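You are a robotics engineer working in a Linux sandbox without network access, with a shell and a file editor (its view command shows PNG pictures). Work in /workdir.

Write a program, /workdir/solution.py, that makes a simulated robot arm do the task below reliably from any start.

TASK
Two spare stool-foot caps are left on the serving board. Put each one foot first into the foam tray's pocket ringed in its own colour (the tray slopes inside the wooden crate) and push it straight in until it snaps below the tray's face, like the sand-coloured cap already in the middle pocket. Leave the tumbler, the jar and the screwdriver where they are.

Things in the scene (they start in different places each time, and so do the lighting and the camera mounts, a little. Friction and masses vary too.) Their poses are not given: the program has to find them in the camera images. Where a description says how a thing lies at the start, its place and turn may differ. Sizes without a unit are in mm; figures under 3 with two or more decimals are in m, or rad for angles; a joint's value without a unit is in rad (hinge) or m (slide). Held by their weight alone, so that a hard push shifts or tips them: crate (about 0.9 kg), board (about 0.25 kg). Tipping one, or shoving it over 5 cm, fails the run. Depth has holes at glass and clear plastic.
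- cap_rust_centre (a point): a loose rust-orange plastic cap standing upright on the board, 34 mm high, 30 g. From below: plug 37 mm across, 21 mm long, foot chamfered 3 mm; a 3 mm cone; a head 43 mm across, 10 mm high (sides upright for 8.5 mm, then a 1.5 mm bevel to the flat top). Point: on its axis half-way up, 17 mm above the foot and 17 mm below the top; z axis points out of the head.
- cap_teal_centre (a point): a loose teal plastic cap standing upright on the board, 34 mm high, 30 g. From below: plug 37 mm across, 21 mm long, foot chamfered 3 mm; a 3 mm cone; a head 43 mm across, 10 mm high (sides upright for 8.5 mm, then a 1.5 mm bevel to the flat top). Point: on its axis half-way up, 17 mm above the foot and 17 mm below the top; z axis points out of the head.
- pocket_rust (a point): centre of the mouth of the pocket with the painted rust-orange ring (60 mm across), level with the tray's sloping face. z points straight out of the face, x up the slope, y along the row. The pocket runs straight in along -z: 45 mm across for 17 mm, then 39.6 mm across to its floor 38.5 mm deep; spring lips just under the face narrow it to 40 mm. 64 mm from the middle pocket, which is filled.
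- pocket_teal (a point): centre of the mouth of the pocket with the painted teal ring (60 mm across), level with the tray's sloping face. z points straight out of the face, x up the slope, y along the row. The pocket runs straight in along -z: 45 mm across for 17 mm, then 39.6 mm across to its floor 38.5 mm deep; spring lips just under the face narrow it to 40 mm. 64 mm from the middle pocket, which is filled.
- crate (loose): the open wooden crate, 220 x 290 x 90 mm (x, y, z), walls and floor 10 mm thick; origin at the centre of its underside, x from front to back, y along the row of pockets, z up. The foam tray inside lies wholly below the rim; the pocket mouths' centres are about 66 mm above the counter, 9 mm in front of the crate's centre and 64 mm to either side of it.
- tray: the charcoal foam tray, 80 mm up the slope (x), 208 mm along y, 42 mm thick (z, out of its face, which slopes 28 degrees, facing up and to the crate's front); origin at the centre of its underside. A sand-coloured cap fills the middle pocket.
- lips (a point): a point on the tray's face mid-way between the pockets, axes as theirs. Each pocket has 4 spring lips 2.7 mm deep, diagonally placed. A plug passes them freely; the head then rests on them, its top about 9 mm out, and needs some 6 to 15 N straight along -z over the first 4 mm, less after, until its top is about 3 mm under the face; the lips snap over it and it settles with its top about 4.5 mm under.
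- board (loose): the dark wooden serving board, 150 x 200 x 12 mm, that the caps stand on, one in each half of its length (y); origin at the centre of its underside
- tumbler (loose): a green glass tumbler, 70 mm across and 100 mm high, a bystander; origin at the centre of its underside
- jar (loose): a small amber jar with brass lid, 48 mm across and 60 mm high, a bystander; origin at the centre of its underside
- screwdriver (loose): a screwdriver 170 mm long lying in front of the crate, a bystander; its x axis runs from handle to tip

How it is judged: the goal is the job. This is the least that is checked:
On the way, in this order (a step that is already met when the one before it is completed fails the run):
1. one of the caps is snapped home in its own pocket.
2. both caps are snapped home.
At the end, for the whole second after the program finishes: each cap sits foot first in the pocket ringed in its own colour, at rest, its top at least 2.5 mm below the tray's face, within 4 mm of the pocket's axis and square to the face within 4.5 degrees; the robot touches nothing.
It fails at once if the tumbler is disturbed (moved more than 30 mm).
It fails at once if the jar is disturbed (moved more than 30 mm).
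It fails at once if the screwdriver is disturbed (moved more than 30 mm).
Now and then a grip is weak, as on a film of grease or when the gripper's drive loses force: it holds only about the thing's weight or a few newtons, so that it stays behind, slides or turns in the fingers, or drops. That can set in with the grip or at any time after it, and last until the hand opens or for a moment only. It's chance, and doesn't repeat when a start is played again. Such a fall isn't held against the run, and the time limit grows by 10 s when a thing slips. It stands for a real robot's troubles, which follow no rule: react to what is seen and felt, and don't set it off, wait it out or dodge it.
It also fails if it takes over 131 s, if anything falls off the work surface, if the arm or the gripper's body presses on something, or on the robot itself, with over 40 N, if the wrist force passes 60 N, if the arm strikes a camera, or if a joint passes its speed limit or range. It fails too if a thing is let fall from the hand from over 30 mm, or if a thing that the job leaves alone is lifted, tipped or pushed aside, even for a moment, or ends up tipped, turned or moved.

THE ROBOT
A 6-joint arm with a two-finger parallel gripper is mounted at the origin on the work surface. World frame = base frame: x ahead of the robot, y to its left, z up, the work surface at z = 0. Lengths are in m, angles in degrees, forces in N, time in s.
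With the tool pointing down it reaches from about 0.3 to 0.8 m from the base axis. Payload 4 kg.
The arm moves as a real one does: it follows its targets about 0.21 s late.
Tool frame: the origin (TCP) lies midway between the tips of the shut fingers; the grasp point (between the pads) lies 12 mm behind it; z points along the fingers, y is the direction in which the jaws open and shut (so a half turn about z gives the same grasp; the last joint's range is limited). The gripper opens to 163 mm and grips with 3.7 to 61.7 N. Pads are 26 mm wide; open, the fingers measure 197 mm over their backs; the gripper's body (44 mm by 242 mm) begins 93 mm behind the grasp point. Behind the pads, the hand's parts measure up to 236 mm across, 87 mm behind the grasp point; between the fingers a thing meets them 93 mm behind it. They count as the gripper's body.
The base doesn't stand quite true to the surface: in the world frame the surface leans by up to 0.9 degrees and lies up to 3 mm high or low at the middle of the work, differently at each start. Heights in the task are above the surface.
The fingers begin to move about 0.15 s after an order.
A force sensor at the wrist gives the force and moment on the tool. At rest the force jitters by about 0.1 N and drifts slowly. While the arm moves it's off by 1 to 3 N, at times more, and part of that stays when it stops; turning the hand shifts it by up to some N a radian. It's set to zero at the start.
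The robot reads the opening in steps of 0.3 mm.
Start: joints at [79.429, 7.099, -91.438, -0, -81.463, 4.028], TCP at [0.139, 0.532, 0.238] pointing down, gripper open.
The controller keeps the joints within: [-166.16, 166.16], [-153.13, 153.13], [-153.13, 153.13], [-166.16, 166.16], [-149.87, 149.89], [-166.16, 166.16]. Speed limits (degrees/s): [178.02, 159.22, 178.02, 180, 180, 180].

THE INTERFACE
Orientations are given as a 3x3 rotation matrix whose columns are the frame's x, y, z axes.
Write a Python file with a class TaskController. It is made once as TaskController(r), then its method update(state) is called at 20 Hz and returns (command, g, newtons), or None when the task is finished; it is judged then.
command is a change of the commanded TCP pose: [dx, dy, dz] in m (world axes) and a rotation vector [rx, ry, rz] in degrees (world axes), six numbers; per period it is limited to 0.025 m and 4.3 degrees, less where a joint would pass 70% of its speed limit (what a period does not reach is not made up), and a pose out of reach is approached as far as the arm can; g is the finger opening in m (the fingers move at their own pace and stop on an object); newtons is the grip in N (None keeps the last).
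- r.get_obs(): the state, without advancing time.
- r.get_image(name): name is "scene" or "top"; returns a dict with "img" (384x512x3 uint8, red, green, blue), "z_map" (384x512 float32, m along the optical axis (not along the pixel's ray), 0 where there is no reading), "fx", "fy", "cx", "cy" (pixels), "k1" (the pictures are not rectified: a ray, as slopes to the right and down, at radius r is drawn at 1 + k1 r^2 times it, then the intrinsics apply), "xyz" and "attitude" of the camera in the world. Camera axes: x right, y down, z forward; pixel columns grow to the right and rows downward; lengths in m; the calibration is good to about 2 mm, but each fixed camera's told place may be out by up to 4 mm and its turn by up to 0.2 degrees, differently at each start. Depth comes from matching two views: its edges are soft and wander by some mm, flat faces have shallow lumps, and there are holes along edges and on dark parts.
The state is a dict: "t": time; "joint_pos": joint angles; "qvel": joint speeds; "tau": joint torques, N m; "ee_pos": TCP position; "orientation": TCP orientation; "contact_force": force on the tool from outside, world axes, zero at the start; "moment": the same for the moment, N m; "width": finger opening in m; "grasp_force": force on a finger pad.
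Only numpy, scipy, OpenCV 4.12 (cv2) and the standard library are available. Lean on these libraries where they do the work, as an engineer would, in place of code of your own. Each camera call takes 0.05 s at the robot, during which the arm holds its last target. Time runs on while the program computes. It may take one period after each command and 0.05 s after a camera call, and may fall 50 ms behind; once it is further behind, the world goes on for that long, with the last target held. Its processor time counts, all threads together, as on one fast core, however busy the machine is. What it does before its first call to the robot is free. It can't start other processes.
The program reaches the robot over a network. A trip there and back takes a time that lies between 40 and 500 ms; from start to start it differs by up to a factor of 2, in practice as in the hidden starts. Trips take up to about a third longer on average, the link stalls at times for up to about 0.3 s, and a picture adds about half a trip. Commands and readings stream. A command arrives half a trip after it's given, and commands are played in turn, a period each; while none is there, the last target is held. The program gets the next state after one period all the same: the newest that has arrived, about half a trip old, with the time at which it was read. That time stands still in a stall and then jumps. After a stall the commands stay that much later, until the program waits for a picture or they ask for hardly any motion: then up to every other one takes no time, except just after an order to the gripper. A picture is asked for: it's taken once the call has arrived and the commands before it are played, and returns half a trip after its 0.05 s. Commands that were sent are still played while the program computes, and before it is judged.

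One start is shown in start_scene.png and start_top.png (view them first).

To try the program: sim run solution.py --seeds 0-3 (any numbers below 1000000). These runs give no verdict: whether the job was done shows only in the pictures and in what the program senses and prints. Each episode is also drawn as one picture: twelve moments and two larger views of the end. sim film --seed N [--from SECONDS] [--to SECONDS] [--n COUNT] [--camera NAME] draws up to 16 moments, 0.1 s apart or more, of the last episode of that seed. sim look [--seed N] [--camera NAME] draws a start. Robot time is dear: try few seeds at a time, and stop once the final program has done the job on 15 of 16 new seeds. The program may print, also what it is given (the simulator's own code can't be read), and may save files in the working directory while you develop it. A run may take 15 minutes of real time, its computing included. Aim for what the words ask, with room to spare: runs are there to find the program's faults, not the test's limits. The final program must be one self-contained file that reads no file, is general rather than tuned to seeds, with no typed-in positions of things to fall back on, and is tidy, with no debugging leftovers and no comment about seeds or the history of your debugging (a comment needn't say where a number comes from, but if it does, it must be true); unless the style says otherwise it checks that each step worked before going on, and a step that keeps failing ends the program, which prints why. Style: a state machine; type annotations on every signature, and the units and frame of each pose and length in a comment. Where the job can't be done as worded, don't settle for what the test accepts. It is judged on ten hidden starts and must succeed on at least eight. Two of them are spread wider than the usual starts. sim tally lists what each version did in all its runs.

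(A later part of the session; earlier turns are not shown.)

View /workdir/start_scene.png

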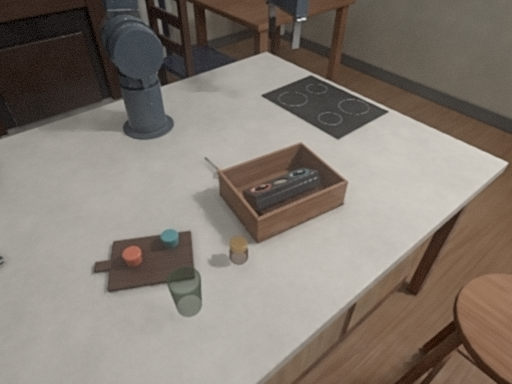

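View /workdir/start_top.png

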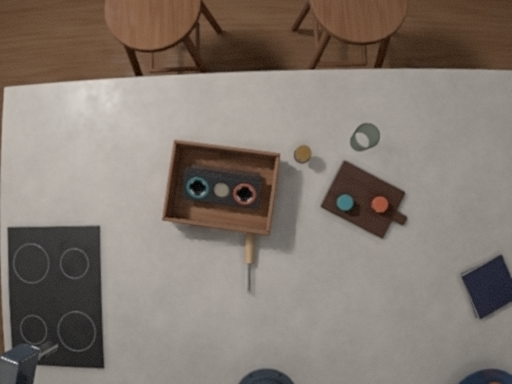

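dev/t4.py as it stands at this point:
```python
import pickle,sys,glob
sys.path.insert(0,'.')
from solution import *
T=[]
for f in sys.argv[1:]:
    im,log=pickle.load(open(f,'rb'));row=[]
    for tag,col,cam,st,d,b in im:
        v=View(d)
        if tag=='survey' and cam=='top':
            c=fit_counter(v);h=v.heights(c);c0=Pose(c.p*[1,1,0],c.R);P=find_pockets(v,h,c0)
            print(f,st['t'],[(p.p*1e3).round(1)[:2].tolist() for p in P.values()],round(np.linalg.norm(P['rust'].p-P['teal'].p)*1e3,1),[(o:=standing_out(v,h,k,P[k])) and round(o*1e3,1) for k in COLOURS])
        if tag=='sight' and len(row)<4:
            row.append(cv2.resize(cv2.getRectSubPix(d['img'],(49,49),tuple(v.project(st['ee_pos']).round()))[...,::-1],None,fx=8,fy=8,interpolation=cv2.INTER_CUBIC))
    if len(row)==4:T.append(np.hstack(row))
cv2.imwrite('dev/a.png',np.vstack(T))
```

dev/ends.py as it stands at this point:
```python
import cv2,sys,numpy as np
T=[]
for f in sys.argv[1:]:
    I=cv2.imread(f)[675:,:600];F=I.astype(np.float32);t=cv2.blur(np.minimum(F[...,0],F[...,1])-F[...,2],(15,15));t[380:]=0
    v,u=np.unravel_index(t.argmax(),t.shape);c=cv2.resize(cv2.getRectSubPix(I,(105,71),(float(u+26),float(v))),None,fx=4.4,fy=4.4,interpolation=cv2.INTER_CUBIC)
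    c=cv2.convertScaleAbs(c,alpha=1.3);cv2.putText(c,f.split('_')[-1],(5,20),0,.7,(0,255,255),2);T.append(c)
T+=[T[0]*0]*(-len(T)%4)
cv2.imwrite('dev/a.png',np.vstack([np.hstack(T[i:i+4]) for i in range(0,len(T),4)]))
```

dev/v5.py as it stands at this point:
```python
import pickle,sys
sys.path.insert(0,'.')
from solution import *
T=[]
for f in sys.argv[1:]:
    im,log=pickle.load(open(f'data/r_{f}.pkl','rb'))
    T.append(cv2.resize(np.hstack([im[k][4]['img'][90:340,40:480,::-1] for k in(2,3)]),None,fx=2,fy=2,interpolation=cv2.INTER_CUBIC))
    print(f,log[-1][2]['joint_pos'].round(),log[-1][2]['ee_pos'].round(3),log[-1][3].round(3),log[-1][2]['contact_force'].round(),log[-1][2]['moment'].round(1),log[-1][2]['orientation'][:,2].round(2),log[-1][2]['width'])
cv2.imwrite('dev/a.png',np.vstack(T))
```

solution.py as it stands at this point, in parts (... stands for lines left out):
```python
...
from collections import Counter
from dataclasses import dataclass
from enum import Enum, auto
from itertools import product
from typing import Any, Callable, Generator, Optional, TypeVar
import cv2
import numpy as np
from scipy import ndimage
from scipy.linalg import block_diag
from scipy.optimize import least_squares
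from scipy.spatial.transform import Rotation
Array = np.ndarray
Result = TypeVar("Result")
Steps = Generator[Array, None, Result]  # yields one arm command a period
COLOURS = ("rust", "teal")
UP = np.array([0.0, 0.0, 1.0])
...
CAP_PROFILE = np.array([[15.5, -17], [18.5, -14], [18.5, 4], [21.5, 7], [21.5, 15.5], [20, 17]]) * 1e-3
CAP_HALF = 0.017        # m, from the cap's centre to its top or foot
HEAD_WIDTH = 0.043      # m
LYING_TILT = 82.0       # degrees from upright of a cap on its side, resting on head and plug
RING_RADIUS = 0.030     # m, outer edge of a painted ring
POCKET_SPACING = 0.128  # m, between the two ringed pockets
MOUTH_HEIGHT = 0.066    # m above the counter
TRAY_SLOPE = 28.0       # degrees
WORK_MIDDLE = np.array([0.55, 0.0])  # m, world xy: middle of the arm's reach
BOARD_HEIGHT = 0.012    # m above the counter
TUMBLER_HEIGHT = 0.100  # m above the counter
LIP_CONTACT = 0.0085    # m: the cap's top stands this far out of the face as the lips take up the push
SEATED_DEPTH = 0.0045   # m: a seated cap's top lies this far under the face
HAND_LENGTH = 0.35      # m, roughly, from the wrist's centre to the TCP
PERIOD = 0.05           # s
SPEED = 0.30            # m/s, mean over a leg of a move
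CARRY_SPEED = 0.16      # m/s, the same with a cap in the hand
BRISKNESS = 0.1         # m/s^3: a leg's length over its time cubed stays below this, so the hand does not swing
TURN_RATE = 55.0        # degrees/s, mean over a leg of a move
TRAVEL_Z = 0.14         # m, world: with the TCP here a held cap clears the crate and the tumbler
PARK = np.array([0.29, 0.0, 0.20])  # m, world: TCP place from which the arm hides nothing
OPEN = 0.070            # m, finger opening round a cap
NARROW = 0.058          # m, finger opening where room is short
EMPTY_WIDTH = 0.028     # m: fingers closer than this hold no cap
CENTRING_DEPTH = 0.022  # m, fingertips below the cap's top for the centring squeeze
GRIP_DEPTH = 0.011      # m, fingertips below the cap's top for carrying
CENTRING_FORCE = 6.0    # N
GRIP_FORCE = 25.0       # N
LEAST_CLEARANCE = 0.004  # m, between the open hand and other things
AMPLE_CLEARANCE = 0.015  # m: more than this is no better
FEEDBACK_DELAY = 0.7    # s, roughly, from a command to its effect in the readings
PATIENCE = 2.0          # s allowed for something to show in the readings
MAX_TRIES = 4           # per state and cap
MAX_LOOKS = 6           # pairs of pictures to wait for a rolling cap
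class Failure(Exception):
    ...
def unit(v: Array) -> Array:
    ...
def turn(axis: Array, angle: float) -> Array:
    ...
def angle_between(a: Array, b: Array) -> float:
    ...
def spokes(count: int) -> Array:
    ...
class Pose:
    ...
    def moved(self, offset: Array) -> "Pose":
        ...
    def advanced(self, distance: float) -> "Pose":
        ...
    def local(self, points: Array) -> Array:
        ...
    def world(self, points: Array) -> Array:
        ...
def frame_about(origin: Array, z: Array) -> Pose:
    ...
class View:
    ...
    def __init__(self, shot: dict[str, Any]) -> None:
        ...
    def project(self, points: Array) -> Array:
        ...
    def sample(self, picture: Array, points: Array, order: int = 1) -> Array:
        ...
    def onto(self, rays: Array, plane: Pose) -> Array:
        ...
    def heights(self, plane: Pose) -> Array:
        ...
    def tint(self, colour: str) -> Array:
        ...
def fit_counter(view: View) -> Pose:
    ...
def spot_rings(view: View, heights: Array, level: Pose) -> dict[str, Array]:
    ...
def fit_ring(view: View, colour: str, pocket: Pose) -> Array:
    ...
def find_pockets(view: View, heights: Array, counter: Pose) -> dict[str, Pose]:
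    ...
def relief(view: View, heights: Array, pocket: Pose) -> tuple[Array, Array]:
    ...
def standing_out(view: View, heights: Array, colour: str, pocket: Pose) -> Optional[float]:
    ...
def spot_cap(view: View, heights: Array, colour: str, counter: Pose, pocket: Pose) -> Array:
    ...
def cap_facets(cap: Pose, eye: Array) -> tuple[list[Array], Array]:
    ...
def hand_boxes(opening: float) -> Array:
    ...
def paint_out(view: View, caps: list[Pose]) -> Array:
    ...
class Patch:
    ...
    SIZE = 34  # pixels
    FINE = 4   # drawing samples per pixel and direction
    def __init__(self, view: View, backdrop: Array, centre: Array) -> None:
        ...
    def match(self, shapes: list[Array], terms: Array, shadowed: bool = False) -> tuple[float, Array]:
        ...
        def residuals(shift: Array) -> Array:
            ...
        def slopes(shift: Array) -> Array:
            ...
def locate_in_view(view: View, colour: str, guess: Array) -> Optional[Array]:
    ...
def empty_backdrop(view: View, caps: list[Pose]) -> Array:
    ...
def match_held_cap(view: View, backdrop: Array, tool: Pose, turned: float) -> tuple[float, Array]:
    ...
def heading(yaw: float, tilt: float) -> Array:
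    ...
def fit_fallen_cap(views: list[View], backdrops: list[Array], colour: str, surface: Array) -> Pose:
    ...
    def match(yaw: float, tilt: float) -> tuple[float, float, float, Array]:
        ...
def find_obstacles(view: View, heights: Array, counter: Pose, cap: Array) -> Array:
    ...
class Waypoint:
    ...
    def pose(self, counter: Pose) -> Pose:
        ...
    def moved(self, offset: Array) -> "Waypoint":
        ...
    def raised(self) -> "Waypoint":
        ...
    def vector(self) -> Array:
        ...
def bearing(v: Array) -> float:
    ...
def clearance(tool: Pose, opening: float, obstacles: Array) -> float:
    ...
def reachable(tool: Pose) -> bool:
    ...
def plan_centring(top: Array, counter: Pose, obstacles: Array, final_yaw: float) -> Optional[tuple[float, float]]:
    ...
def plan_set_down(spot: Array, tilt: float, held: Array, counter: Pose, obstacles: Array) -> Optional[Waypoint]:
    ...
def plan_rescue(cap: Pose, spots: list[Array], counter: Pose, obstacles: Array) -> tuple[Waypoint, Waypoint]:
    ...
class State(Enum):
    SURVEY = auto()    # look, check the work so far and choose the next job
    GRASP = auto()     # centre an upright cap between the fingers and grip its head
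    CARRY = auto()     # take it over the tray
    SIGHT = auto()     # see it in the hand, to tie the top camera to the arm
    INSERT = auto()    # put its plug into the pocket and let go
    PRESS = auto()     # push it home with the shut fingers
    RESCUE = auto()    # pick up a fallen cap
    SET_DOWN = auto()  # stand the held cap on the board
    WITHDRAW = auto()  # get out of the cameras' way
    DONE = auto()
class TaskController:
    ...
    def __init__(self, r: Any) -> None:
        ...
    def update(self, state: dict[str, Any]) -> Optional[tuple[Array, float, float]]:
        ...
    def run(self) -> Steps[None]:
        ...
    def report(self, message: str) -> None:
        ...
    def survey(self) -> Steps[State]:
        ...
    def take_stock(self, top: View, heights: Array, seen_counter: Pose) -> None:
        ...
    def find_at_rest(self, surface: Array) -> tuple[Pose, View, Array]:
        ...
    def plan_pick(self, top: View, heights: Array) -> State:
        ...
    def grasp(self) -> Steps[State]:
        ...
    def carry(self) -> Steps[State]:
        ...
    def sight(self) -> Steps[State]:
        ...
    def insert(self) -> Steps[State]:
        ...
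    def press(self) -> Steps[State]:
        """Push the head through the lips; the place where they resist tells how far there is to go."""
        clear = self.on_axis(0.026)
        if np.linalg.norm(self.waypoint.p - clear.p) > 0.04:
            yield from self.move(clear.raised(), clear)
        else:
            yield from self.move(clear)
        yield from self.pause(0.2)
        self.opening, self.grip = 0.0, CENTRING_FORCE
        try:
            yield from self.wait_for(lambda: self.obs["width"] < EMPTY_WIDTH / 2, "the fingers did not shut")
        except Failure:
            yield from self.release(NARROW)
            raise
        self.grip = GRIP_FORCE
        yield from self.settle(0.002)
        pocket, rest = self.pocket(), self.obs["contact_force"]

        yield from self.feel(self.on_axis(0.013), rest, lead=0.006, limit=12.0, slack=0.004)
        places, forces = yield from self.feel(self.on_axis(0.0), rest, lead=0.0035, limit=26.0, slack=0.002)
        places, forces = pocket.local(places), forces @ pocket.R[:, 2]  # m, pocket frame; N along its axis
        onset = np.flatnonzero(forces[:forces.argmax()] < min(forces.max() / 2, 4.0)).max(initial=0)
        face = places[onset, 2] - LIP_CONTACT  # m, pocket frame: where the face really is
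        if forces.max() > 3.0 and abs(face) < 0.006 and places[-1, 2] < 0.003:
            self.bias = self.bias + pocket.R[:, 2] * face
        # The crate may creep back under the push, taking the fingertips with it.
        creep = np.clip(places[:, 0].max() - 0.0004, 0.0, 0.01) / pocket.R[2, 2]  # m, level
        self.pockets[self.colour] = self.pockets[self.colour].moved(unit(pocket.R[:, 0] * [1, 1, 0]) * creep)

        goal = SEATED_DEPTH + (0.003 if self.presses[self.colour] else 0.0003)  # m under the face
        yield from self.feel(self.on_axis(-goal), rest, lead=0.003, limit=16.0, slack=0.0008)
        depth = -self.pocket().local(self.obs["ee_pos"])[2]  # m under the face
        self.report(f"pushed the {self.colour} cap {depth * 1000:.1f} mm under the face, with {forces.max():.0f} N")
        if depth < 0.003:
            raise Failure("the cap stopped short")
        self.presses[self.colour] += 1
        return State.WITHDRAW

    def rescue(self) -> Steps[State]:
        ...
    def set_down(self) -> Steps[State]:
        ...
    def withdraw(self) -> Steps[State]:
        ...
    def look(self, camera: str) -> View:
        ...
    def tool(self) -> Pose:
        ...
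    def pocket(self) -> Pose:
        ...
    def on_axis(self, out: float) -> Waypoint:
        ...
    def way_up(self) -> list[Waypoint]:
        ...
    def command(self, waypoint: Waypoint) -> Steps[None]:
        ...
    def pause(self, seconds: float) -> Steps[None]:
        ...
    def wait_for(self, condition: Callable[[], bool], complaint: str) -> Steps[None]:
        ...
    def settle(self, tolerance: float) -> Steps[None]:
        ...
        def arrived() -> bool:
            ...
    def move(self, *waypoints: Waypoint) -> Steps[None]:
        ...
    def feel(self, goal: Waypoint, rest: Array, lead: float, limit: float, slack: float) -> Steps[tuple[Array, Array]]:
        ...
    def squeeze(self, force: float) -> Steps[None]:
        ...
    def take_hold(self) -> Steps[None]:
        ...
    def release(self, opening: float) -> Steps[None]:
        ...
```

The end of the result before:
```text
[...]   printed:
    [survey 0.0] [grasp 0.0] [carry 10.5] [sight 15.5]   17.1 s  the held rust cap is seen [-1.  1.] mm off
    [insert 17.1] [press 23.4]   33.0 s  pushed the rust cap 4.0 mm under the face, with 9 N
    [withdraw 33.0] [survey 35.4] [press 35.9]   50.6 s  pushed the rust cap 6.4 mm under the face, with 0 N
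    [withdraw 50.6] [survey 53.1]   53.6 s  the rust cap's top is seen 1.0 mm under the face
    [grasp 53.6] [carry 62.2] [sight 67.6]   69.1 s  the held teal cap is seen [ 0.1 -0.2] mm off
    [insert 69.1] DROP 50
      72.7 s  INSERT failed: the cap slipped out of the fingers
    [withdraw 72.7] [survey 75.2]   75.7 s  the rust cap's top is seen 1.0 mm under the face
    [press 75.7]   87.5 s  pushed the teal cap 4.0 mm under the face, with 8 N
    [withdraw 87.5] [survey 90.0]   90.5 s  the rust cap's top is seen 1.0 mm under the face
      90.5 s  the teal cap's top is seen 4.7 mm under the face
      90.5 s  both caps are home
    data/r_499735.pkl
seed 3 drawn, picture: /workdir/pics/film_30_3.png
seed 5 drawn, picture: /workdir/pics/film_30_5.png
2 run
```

```bash
cd /workdir; python3 - <<'E'
import pickle,numpy as np
for f in(495097,499735):
    im,log=pickle.load(open(f'data/r_{f}.pkl','rb'))
    L=[l for l in log if 41<l[2]['t']<51.2 and l[1]=='rust'];p,R=L[30][4];f0=L[30][2]['contact_force']
    for l in L[::5]:
        x=(l[2]['ee_pos']-p)@R*1e3
        if x[2]<0 and abs(x[0])<20:print(f,x.round(1),((l[2]['contact_force']-f0)@R).round(1))
    print('weak',[(l[0],l[2]['t'],round(l[2]['grasp_force'],1),l[2]['width']) for l in log if l[5] and l[2]['grasp_force']<20][::4])
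E
python3 dev/t4.py data/r_495097.pkl data/r_499735.pkl | cut -c1-120 | sed -n '1,3p;14,20p'
```

```text
495097 [ 0.2  0.1 -0.2] [ 0.1 -0.1  0.4]
495097 [ 0.1  0.1 -1.3] [0.3 0.1 0.2]
495097 [ 0.2  0.1 -2.2] [ 0.1 -0.   0.5]
495097 [ 0.2  0.1 -2.8] [-0.  -0.1  0.9]
495097 [-0.1 -0.  -3.9] [-0.6 -0.9  1.9]
495097 [ 0.1  0.  -4.8] [-0.6 -0.5  2. ]
495097 [ 0.2  0.1 -5.3] [-0.5 -0.6  2.1]
495097 [ 0.5  0.1 -6.1] [ 0.1 -0.1  3.7]
495097 [ 1.4  0.3 -6.7] [ 0.9 -0.3  7.9]
495097 [ 1.5  0.3 -6.7] [ 0.9 -0.3  8.2]
495097 [ 1.5  0.3 -6.7] [ 1.1 -0.3  8.1]
495097 [ 1.5  0.3 -6.7] [ 1.  -0.3  8.2]
495097 [ 2.3 -0.9 -1.1] [ 0.3 -0.7 -0.2]
weak [('insert', 69.0917, 0.0, 0.043824), ('insert', 69.2917, 0.0, 0.045815999999999996), ('insert', 69.4917, 0.0, 0.035192), ('set_down', 107.7167, 10.3, 0.042164), ('set_down', 107.925, 10.3, 0.042164), ('set_down', 108.1333, 10.3, 0.042164), ('set_down', 108.3083, 10.3, 0.042164), ('set_down', 108.5333, 10.3, 0.042164), ('set_down', 108.75, 10.3, 0.042164), ('set_down', 108.925, 10.3, 0.042164), ('set_down', 109.1583, 10.3, 0.042164), ('set_down', 109.3583, 10.3, 0.042164), ('set_down', 109.55, 10.3, 0.042164), ('set_down', 109.7083, 10.3, 0.042164), ('set_down', 109.9417, 10.3, 0.042164), ('set_down', 110.1583, 10.3, 0.042164), ('set_down', 110.325, 10.3, 0.042164), ('set_down', 110.5583, 10.3, 0.042164), ('set_down', 110.75, 10.3, 0.042164), ('set_down', 110.95, 10.3, 0.042164), ('set_down', 111.15, 10.3, 0.042164), ('set_down', 111.35, 10.3, 0.042164), ('set_down', 111.5417, 10.3, 0.042164), ('set_down', 111.7583, 10.3, 0.042164), ('set_down', 111.9417, 10.3, 0.042164), ('set_down', 112.1583, 10.3, 0.042164), ('set_down', 112.325, 10.3, 0.042164), ('set_down', 112.5583, 10.3, 0.042164), ('set_down', 112.725, 10.3, 0.042164), ('set_down', 112.9583, 10.3, 0.042164), ('set_down', 113.1583, 10.3, 0.042164), ('set_down', 113.3583, 10.3, 0.042164), ('set_down', 113.55, 10.3, 0.042164), ('set_down', 113.725, 10.3, 0.042164), ('set_down', 113.9583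, 10.3, 0.042164), ('set_down', 114.1583, 10.3, 0.042164), ('set_down', 114.35, 10.3, 0.042164)]
499735 [ 0.4  0.5 -0.5] [ 0.3 -0.1  0.1]
499735 [ 0.4  0.5 -1.4] [ 0.4  0.  -0.1]
499735 [ 0.5  0.5 -1.8] [ 0.3 -0.  -0. ]
499735 [ 0.4  0.5 -2.9] [-0.1  0.2  0.3]
499735 [ 0.4  0.5 -3.7] [-0.2  0.4  1.4]
499735 [ 0.5  0.5 -4.2] [-0.2  0.3  1.5]
499735 [ 0.5  0.5 -5.2] [-0.7  0.3  1.7]
499735 [ 0.7  0.6 -6. ] [-0.3 -0.   2.8]
499735 [ 1.2  0.7 -6.3] [ 0.7 -0.8  6.9]
499735 [ 1.5  0.8 -6.5] [ 0.8 -0.6  7.3]
499735 [ 1.5  0.8 -6.5] [ 0.8 -0.8  7.4]
499735 [ 1.5  0.8 -6.5] [ 0.8 -0.8  7.4]
499735 [ 1.5  0.8 -6.5] [ 0.8 -0.7  7.4]
499735 [ 1.5  0.8 -6.5] [ 0.7 -0.8  7.5]
499735 [ 1.5  0.8 -6.5] [ 0.8 -0.8  7.4]
499735 [ 1.5  0.8 -6.5] [ 0.8 -0.8  7.4]
499735 [ 1.5  0.8 -6.5] [ 0.7 -0.7  7.5]
499735 [ 1.5  0.8 -6.5] [ 0.8 -0.8  7.6]
499735 [ 1.5  0.8 -6.5] [ 0.9 -0.8  7.3]
weak [('insert', 72.2, 0.0, 0.043491999999999996), ('insert', 72.3917, 0.0, 0.045815999999999996), ('insert', 72.5917, 0.0, 0.03818)]
data/r_495097.pkl 0.0 [[641.6, 134.8], [634.0, 262.4]] 127.8 [None, None]
data/r_495097.pkl 36.5083 [[643.6, 135.3], [635.0, 262.5]] 127.5 [-4.4, None]
data/r_495097.pkl 51.9583 [[645.9, 135.9], [636.7, 263.1]] 127.6 [-5.0, None]
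data/r_499735.pkl 0.0 [[562.3, 56.6], [581.9, 182.6]] 127.6 [None, None]
data/r_499735.pkl 35.9333 [[563.7, 55.9], [582.2, 182.4]] 127.8 [-4.4, None]
data/r_499735.pkl 53.5667 [[565.4, 56.3], [583.4, 182.4]] 127.4 [-6.6, None]
data/r_499735.pkl 75.65 [[565.3, 56.2], [583.5, 182.5]] 127.6 [-5.6, 9.3]
data/r_499735.pkl 90.525 [[566.6, 56.3], [585.2, 182.8]] 127.9 [-3.6, -4.7]
```

```bash
cd /workdir; sed -i "s/^LIP_CONTACT = 0.0085 .*/LIP_CONTACT = 0.0095    # m: the cap's top stands about this far out of the face as the lips take up the push/; s/abs(face) < 0.006/abs(face) < 0.007/" solution.py
python3 - <<'E'
import ast
s=open('solution.py').read();t=ast.parse(s)
import re
for n in ast.walk(t):
    if isinstance(n,ast.FunctionDef):
        if n.returns is None or any(a.annotation is None and a.arg!='self' for a in n.args.args):print('unannotated',n.name)
        if len(re.findall(r'\b'+n.name+r'\b',s))<2:print('unused',n.name)
for n in re.findall(r'^([A-Z_]+) =',s,re.M):
    if len(re.findall(r'\b'+n+r'\b',s))<2:print('unused',n)
print(max(map(len,s.splitlines())))
E
sim run solution.py --seeds 200-207
```

```text
unused update
120
seed 200: ran (63.68 s, 0.48 s of it while the program computed)
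  peaks (forces smoothed over 0.04 s; joint_speed as a share of its limit): {'wrist_N': 9.13, 'joint_speed': 0.52}
  printed:
      14.7 s  the held rust cap is seen [-5.7 -2.5] mm off
      27.9 s  pushed the rust cap 3.8 mm under the face, with 9 N
      30.7 s  the rust cap's top is seen 3.6 mm under the face
      44.7 s  the held teal cap is seen [-0.4 -0.4] mm off
      58.7 s  pushed the teal cap 4.0 mm under the face, with 7 N
      61.7 s  the rust cap's top is seen 4.2 mm under the face
      61.7 s  the teal cap's top is seen 4.5 mm under the face
      61.7 s  both caps are home
seed 201: ran (63.61 s, 0.48 s of it while the program computed)
  peaks (forces smoothed over 0.04 s; joint_speed as a share of its limit): {'wrist_N': 5.79, 'joint_speed': 0.45}
  printed:
      15.3 s  the held rust cap is seen [-0.1  0.5] mm off
      29.1 s  pushed the rust cap 4.0 mm under the face, with 5 N
      32.0 s  the rust cap's top is seen 4.3 mm under the face
      44.9 s  the held teal cap is seen [ 0.6 -0. ] mm off
      58.6 s  pushed the teal cap 4.0 mm under the face, with 6 N
      61.6 s  the rust cap's top is seen 4.1 mm under the face
      61.6 s  the teal cap's top is seen 4.6 mm under the face
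      61.6 s  both caps are home
seed 202: ran (66.69 s, 0.49 s of it while the program computed)
  peaks (forces smoothed over 0.04 s; joint_speed as a share of its limit): {'wrist_N': 10.47, 'joint_speed': 0.43}
  printed:
      16.0 s  the held rust cap is seen [ 0.4 -2.5] mm off
      30.1 s  pushed the rust cap 4.1 mm under the face, with 8 N
      33.0 s  the rust cap's top is seen 4.5 mm under the face
      47.2 s  the held teal cap is seen [-0.3  0.9] mm off
      61.6 s  pushed the teal cap 4.2 mm under the face, with 11 N
      64.5 s  the rust cap's top is seen 5.5 mm under the face
      64.5 s  the teal cap's top is seen 4.9 mm under the face
      64.5 s  both caps are home
seed 203: ran (67.48 s, 0.52 s of it while the program computed)
  peaks (forces smoothed over 0.04 s; joint_speed as a share of its limit): {'wrist_N': 8.88, 'joint_speed': 0.53}
  printed:
      16.2 s  the held rust cap is seen [-3.2  5.8] mm off
      30.4 s  pushed the rust cap 4.0 mm under the face, with 7 N
      33.5 s  the rust cap's top is seen 2.6 mm under the face
      47.3 s  the held teal cap is seen [-0.8 -0.2] mm off
      62.1 s  pushed the teal cap 4.1 mm under the face, with 9 N
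      65.2 s  the rust cap's top is seen 4.5 mm under the face
      65.2 s  the teal cap's top is seen 4.7 mm under the face
      65.2 s  both caps are home
seed 204: ran (67.14 s, 0.47 s of it while the program computed)
  peaks (forces smoothed over 0.04 s; joint_speed as a share of its limit): {'wrist_N': 6.73, 'joint_speed': 0.45}
  printed:
      16.5 s  the held rust cap is seen [ 0.1 -3.4] mm off
      30.0 s  pushed the rust cap 4.0 mm under the face, with 8 N
      33.0 s  the rust cap's top is seen 5.1 mm under the face
      47.4 s  the held teal cap is seen [ 0.1 -0.1] mm off
      61.9 s  pushed the teal cap 4.1 mm under the face, with 7 N
      65.0 s  the rust cap's top is seen 5.6 mm under the face
      65.0 s  the teal cap's top is seen 6.1 mm under the face
      65.0 s  both caps are home
seed 205: ran (71.16 s, 0.51 s of it while the program computed)
  peaks (forces smoothed over 0.04 s; joint_speed as a share of its limit): {'wrist_N': 8.05, 'joint_speed': 0.52}
  printed:
      16.5 s  the held rust cap is seen [0.1 2.1] mm off
      32.8 s  pushed the rust cap 4.0 mm under the face, with 6 N
      35.8 s  the rust cap's top is seen 3.7 mm under the face
      49.6 s  the held teal cap is seen [ 0.5 -0.4] mm off
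      65.8 s  pushed the teal cap 3.9 mm under the face, with 8 N
      68.9 s  the rust cap's top is seen 4.5 mm under the face
      68.9 s  the teal cap's top is seen 5.9 mm under the face
      68.9 s  both caps are home
seed 206: ran (74.56 s, 0.57 s of it while the program computed)
  peaks (forces smoothed over 0.04 s; joint_speed as a share of its limit): {'wrist_N': 10.17, 'joint_speed': 0.57}
  printed:
      18.2 s  the held rust cap is seen [ 2.  -0.9] mm off
      35.9 s  pushed the rust cap 4.0 mm under the face, with 8 N
      38.8 s  the rust cap's top is seen 5.6 mm under the face
      53.9 s  the held teal cap is seen [0.3 0.1] mm off
      69.3 s  pushed the teal cap 3.9 mm under the face, with 10 N
      72.3 s  the rust cap's top is seen 3.4 mm under the face
      72.3 s  the teal cap's top is seen 7.6 mm under the face
      72.3 s  both caps are home
seed 207: ran (68.95 s, 0.53 s of it while the program computed)
  peaks (forces smoothed over 0.04 s; joint_speed as a share of its limit): {'wrist_N': 8.32, 'joint_speed': 0.43}
  printed:
      16.6 s  the held rust cap is seen [-6.4  0.8] mm off
      30.7 s  pushed the rust cap 3.9 mm under the face, with 6 N
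      33.7 s  the rust cap's top is seen 4.5 mm under the face
      48.2 s  the held teal cap is seen [0.2 0.1] mm off
      63.8 s  pushed the teal cap 4.0 mm under the face, with 8 N
      66.7 s  the rust cap's top is seen 2.9 mm under the face
      66.7 s  the teal cap's top is seen 5.5 mm under the face
      66.7 s  both caps are home
seed 200 drawn, picture: /workdir/pics/film_38_200.png
seed 201 drawn, picture: /workdir/pics/film_38_201.png
seed 202 drawn, picture: /workdir/pics/film_38_202.png
seed 203 drawn, picture: /workdir/pics/film_38_203.png
seed 204 drawn, picture: /workdir/pics/film_38_204.png
seed 205 drawn, picture: /workdir/pics/film_38_205.png
seed 206 drawn, picture: /workdir/pics/film_38_206.png
seed 207 drawn, picture: /workdir/pics/film_38_207.png
8 run
```

```bash
cd /workdir; sim run solution.py --seeds 208-215; python3 dev/ends.py $(ls pics/film_*_2[01][0-9].png | sort -t_ -k3)
python3 - <<'E'
import cv2,glob,numpy as np
T=[]
for f in sorted(glob.glob('pics/film_*_2[01][0-9].png'),key=lambda f:f[-7:]):
    I=cv2.imread(f);a,b=I[:225,:300],I[450:675,900:1200];T.append(cv2.resize(cv2.addWeighted(cv2.absdiff(a,b),3,b,.25,0),None,fx=1.5,fy=1.5))
cv2.imwrite('dev/b.png',np.vstack([np.hstack(T[i:i+4]) for i in range(0,16,4)]))
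E
sim tally
```

View /workdir/dev/a.png

View /workdir/dev/b.png

```text
seed 208: ran (63.67 s, 0.62 s of it while the program computed)
  peaks (forces smoothed over 0.04 s; joint_speed as a share of its limit): {'wrist_N': 8.58, 'joint_speed': 0.43}
  printed:
      15.2 s  the held rust cap is seen [-6.8 -2.2] mm off
      28.4 s  pushed the rust cap 4.4 mm under the face, with 8 N
      31.4 s  the rust cap's top is seen 3.8 mm under the face
      44.7 s  the held teal cap is seen [3.1 0. ] mm off
      58.5 s  pushed the teal cap 4.1 mm under the face, with 9 N
      61.5 s  the rust cap's top is seen 5.5 mm under the face
      61.5 s  the teal cap's top is seen 2.8 mm under the face
      61.5 s  both caps are home
seed 209: ran (63.13 s, 0.55 s of it while the program computed)
  peaks (forces smoothed over 0.04 s; joint_speed as a share of its limit): {'wrist_N': 8.69, 'joint_speed': 0.43}
  printed:
      15.5 s  the held rust cap is seen [-2.1 -4.5] mm off
      28.7 s  pushed the rust cap 3.8 mm under the face, with 9 N
      31.4 s  the rust cap's top is seen 5.6 mm under the face
      44.4 s  the held teal cap is seen [-0.2  0.5] mm off
      58.2 s  pushed the teal cap 4.0 mm under the face, with 7 N
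      61.0 s  the rust cap's top is seen 5.5 mm under the face
      61.0 s  the teal cap's top is seen 4.6 mm under the face
      61.0 s  both caps are home
seed 210: ran (83.38 s, 1.01 s of it while the program computed)
  peaks (forces smoothed over 0.04 s; joint_speed as a share of its limit): {'wrist_N': 9.06, 'joint_speed': 0.43}
  printed:
      17.6 s  the held rust cap is seen [-0.1 -8. ] mm off
      32.7 s  pushed the rust cap 3.9 mm under the face, with 9 N
      35.6 s  the rust cap's top is seen 4.4 mm under the face
      44.6 s  CARRY failed: the cap slipped out of the fingers
      46.8 s  the rust cap's top is seen 4.5 mm under the face
      63.2 s  the held teal cap is seen [0.1 0.1] mm off
      78.1 s  pushed the teal cap 4.0 mm under the face, with 9 N
      81.2 s  the rust cap's top is seen 6.0 mm under the face
      81.2 s  the teal cap's top is seen 3.6 mm under the face
      81.2 s  both caps are home
seed 211: ran (67.42 s, 0.51 s of it while the program computed)
  peaks (forces smoothed over 0.04 s; joint_speed as a share of its limit): {'wrist_N': 9.4, 'joint_speed': 0.43}
  printed:
      15.9 s  the held rust cap is seen [-6.8 -2.2] mm off
      30.4 s  pushed the rust cap 3.9 mm under the face, with 10 N
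      33.5 s  the rust cap's top is seen 5.9 mm under the face
      47.2 s  the held teal cap is seen [-0.2 -0.6] mm off
      62.1 s  pushed the teal cap 4.0 mm under the face, with 9 N
      65.2 s  the rust cap's top is seen 5.9 mm under the face
      65.2 s  the teal cap's top is seen 5.2 mm under the face
      65.2 s  both caps are home
seed 212: ran (81.1 s, 0.53 s of it while the program computed)
  peaks (forces smoothed over 0.04 s; joint_speed as a share of its limit): {'wrist_N': 12.3, 'joint_speed': 0.51}
  printed:
      15.6 s  the held rust cap is seen [-1.3 -1.2] mm off
      29.4 s  pushed the rust cap 3.8 mm under the face, with 9 N
      45.1 s  pushed the rust cap 6.2 mm under the face, with 1 N
      47.8 s  the rust cap's top is seen 4.2 mm under the face
      61.9 s  the held teal cap is seen [ 0.3 -0.1] mm off
      76.3 s  pushed the teal cap 4.0 mm under the face, with 6 N
      79.0 s  the rust cap's top is seen 2.7 mm under the face
      79.0 s  the teal cap's top is seen 4.3 mm under the face
      79.0 s  both caps are home
seed 213: ran (60.56 s, 0.57 s of it while the program computed)
  peaks (forces smoothed over 0.04 s; joint_speed as a share of its limit): {'wrist_N': 6.71, 'joint_speed': 0.51}
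  printed:
      14.8 s  the held rust cap is seen [-5.8  2.9] mm off
      27.4 s  pushed the rust cap 4.1 mm under the face, with 8 N
      30.1 s  the rust cap's top is seen 4.8 mm under the face
      42.8 s  the held teal cap is seen [-0.8  0.3] mm off
      55.7 s  pushed the teal cap 4.2 mm under the face, with 7 N
      58.5 s  the rust cap's top is seen 4.0 mm under the face
      58.5 s  the teal cap's top is seen 2.8 mm under the face
      58.5 s  both caps are home
seed 214: ran (38.85 s, 0.29 s of it while the program computed)
  peaks (forces smoothed over 0.04 s; joint_speed as a share of its limit): {'wrist_N': 9.18, 'joint_speed': 0.43}
  printed:
       0.0 s  SURVEY failed: the two ringed pockets cannot be seen
      19.1 s  the held rust cap is seen [-4.3 -2.4] mm off
      32.5 s  pushed the rust cap 4.2 mm under the face, with 9 N
      35.3 s  SURVEY failed: the two ringed pockets cannot be seen
      36.0 s  SURVEY failed: the two ringed pockets cannot be seen
      36.8 s  SURVEY failed: the two ringed pockets cannot be seen
      36.8 s  giving up: SURVEY failed 4 times
seed 215: ran (100.0 s, 1.1 s of it while the program computed)
  peaks (forces smoothed over 0.04 s; joint_speed as a share of its limit): {'wrist_N': 6.38, 'joint_speed': 0.43}
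  printed:
      16.9 s  the held rust cap is seen [-4.4  1.6] mm off
      31.7 s  pushed the rust cap 3.9 mm under the face, with 7 N
      34.8 s  the rust cap's top is seen 5.1 mm under the face
      50.1 s  SIGHT failed: the cap has turned in the fingers
      61.1 s  the rust cap's top is seen 5.1 mm under the face
      78.1 s  the held teal cap is seen [ 0.8 -0.7] mm off
      94.6 s  pushed the teal cap 4.0 mm under the face, with 6 N
      97.7 s  the rust cap's top is seen 4.9 mm under the face
      97.7 s  the teal cap's top is seen 3.9 mm under the face
      97.7 s  both caps are home
seed 208 drawn, picture: /workdir/pics/film_46_208.png
seed 209 drawn, picture: /workdir/pics/film_46_209.png
seed 210 drawn, picture: /workdir/pics/film_46_210.png
seed 211 drawn, picture: /workdir/pics/film_46_211.png
seed 212 drawn, picture: /workdir/pics/film_46_212.png
seed 213 drawn, picture: /workdir/pics/film_46_213.png
seed 214 drawn, picture: /workdir/pics/film_46_214.png
seed 215 drawn, picture: /workdir/pics/film_46_215.png
8 run
version 1, dev/cap.py: 8 runs, on seeds 0-7; peak wrist force 0 N, highest fall 0 mm, largest shift of a thing to be left alone 0 mm
version 2, dev/fing.py: 1 runs, on seeds 1; peak wrist force 1 N, highest fall 0 mm, largest shift of a thing to be left alone 0 mm
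version 3, dev/e1.py: 1 runs, on seeds 1; peak wrist force 18 N, highest fall 1 mm, largest shift of a thing to be left alone 0 mm
version 4, dev/run.py: 4 runs, on seeds 0,5-7; peak wrist force 9 N, highest fall 2 mm, largest shift of a thing to be left alone 0 mm
version 5, dev/rund.py: 4 runs, on seeds 10-13; peak wrist force 50 N, highest fall 91 mm, largest shift of a thing to be left alone 0 mm
version 6, dev/rund.py: 4 runs, on seeds 10-13; peak wrist force 22 N, highest fall 78 mm, largest shift of a thing to be left alone 0 mm
version 7, solution.py: 6 runs, on seeds 100-105; peak wrist force 10 N, highest fall 2 mm, largest shift of a thing to be left alone 0 mm
version 8, dev/runr.py: 2 runs, on seeds 3,5; peak wrist force 8 N, highest fall 13 mm, largest shift of a thing to be left alone 0 mm
version 9, solution.py as it stands: 16 runs, on seeds 200-215; peak wrist force 12 N, highest fall 2 mm, largest shift of a thing to be left alone 0 mm
```

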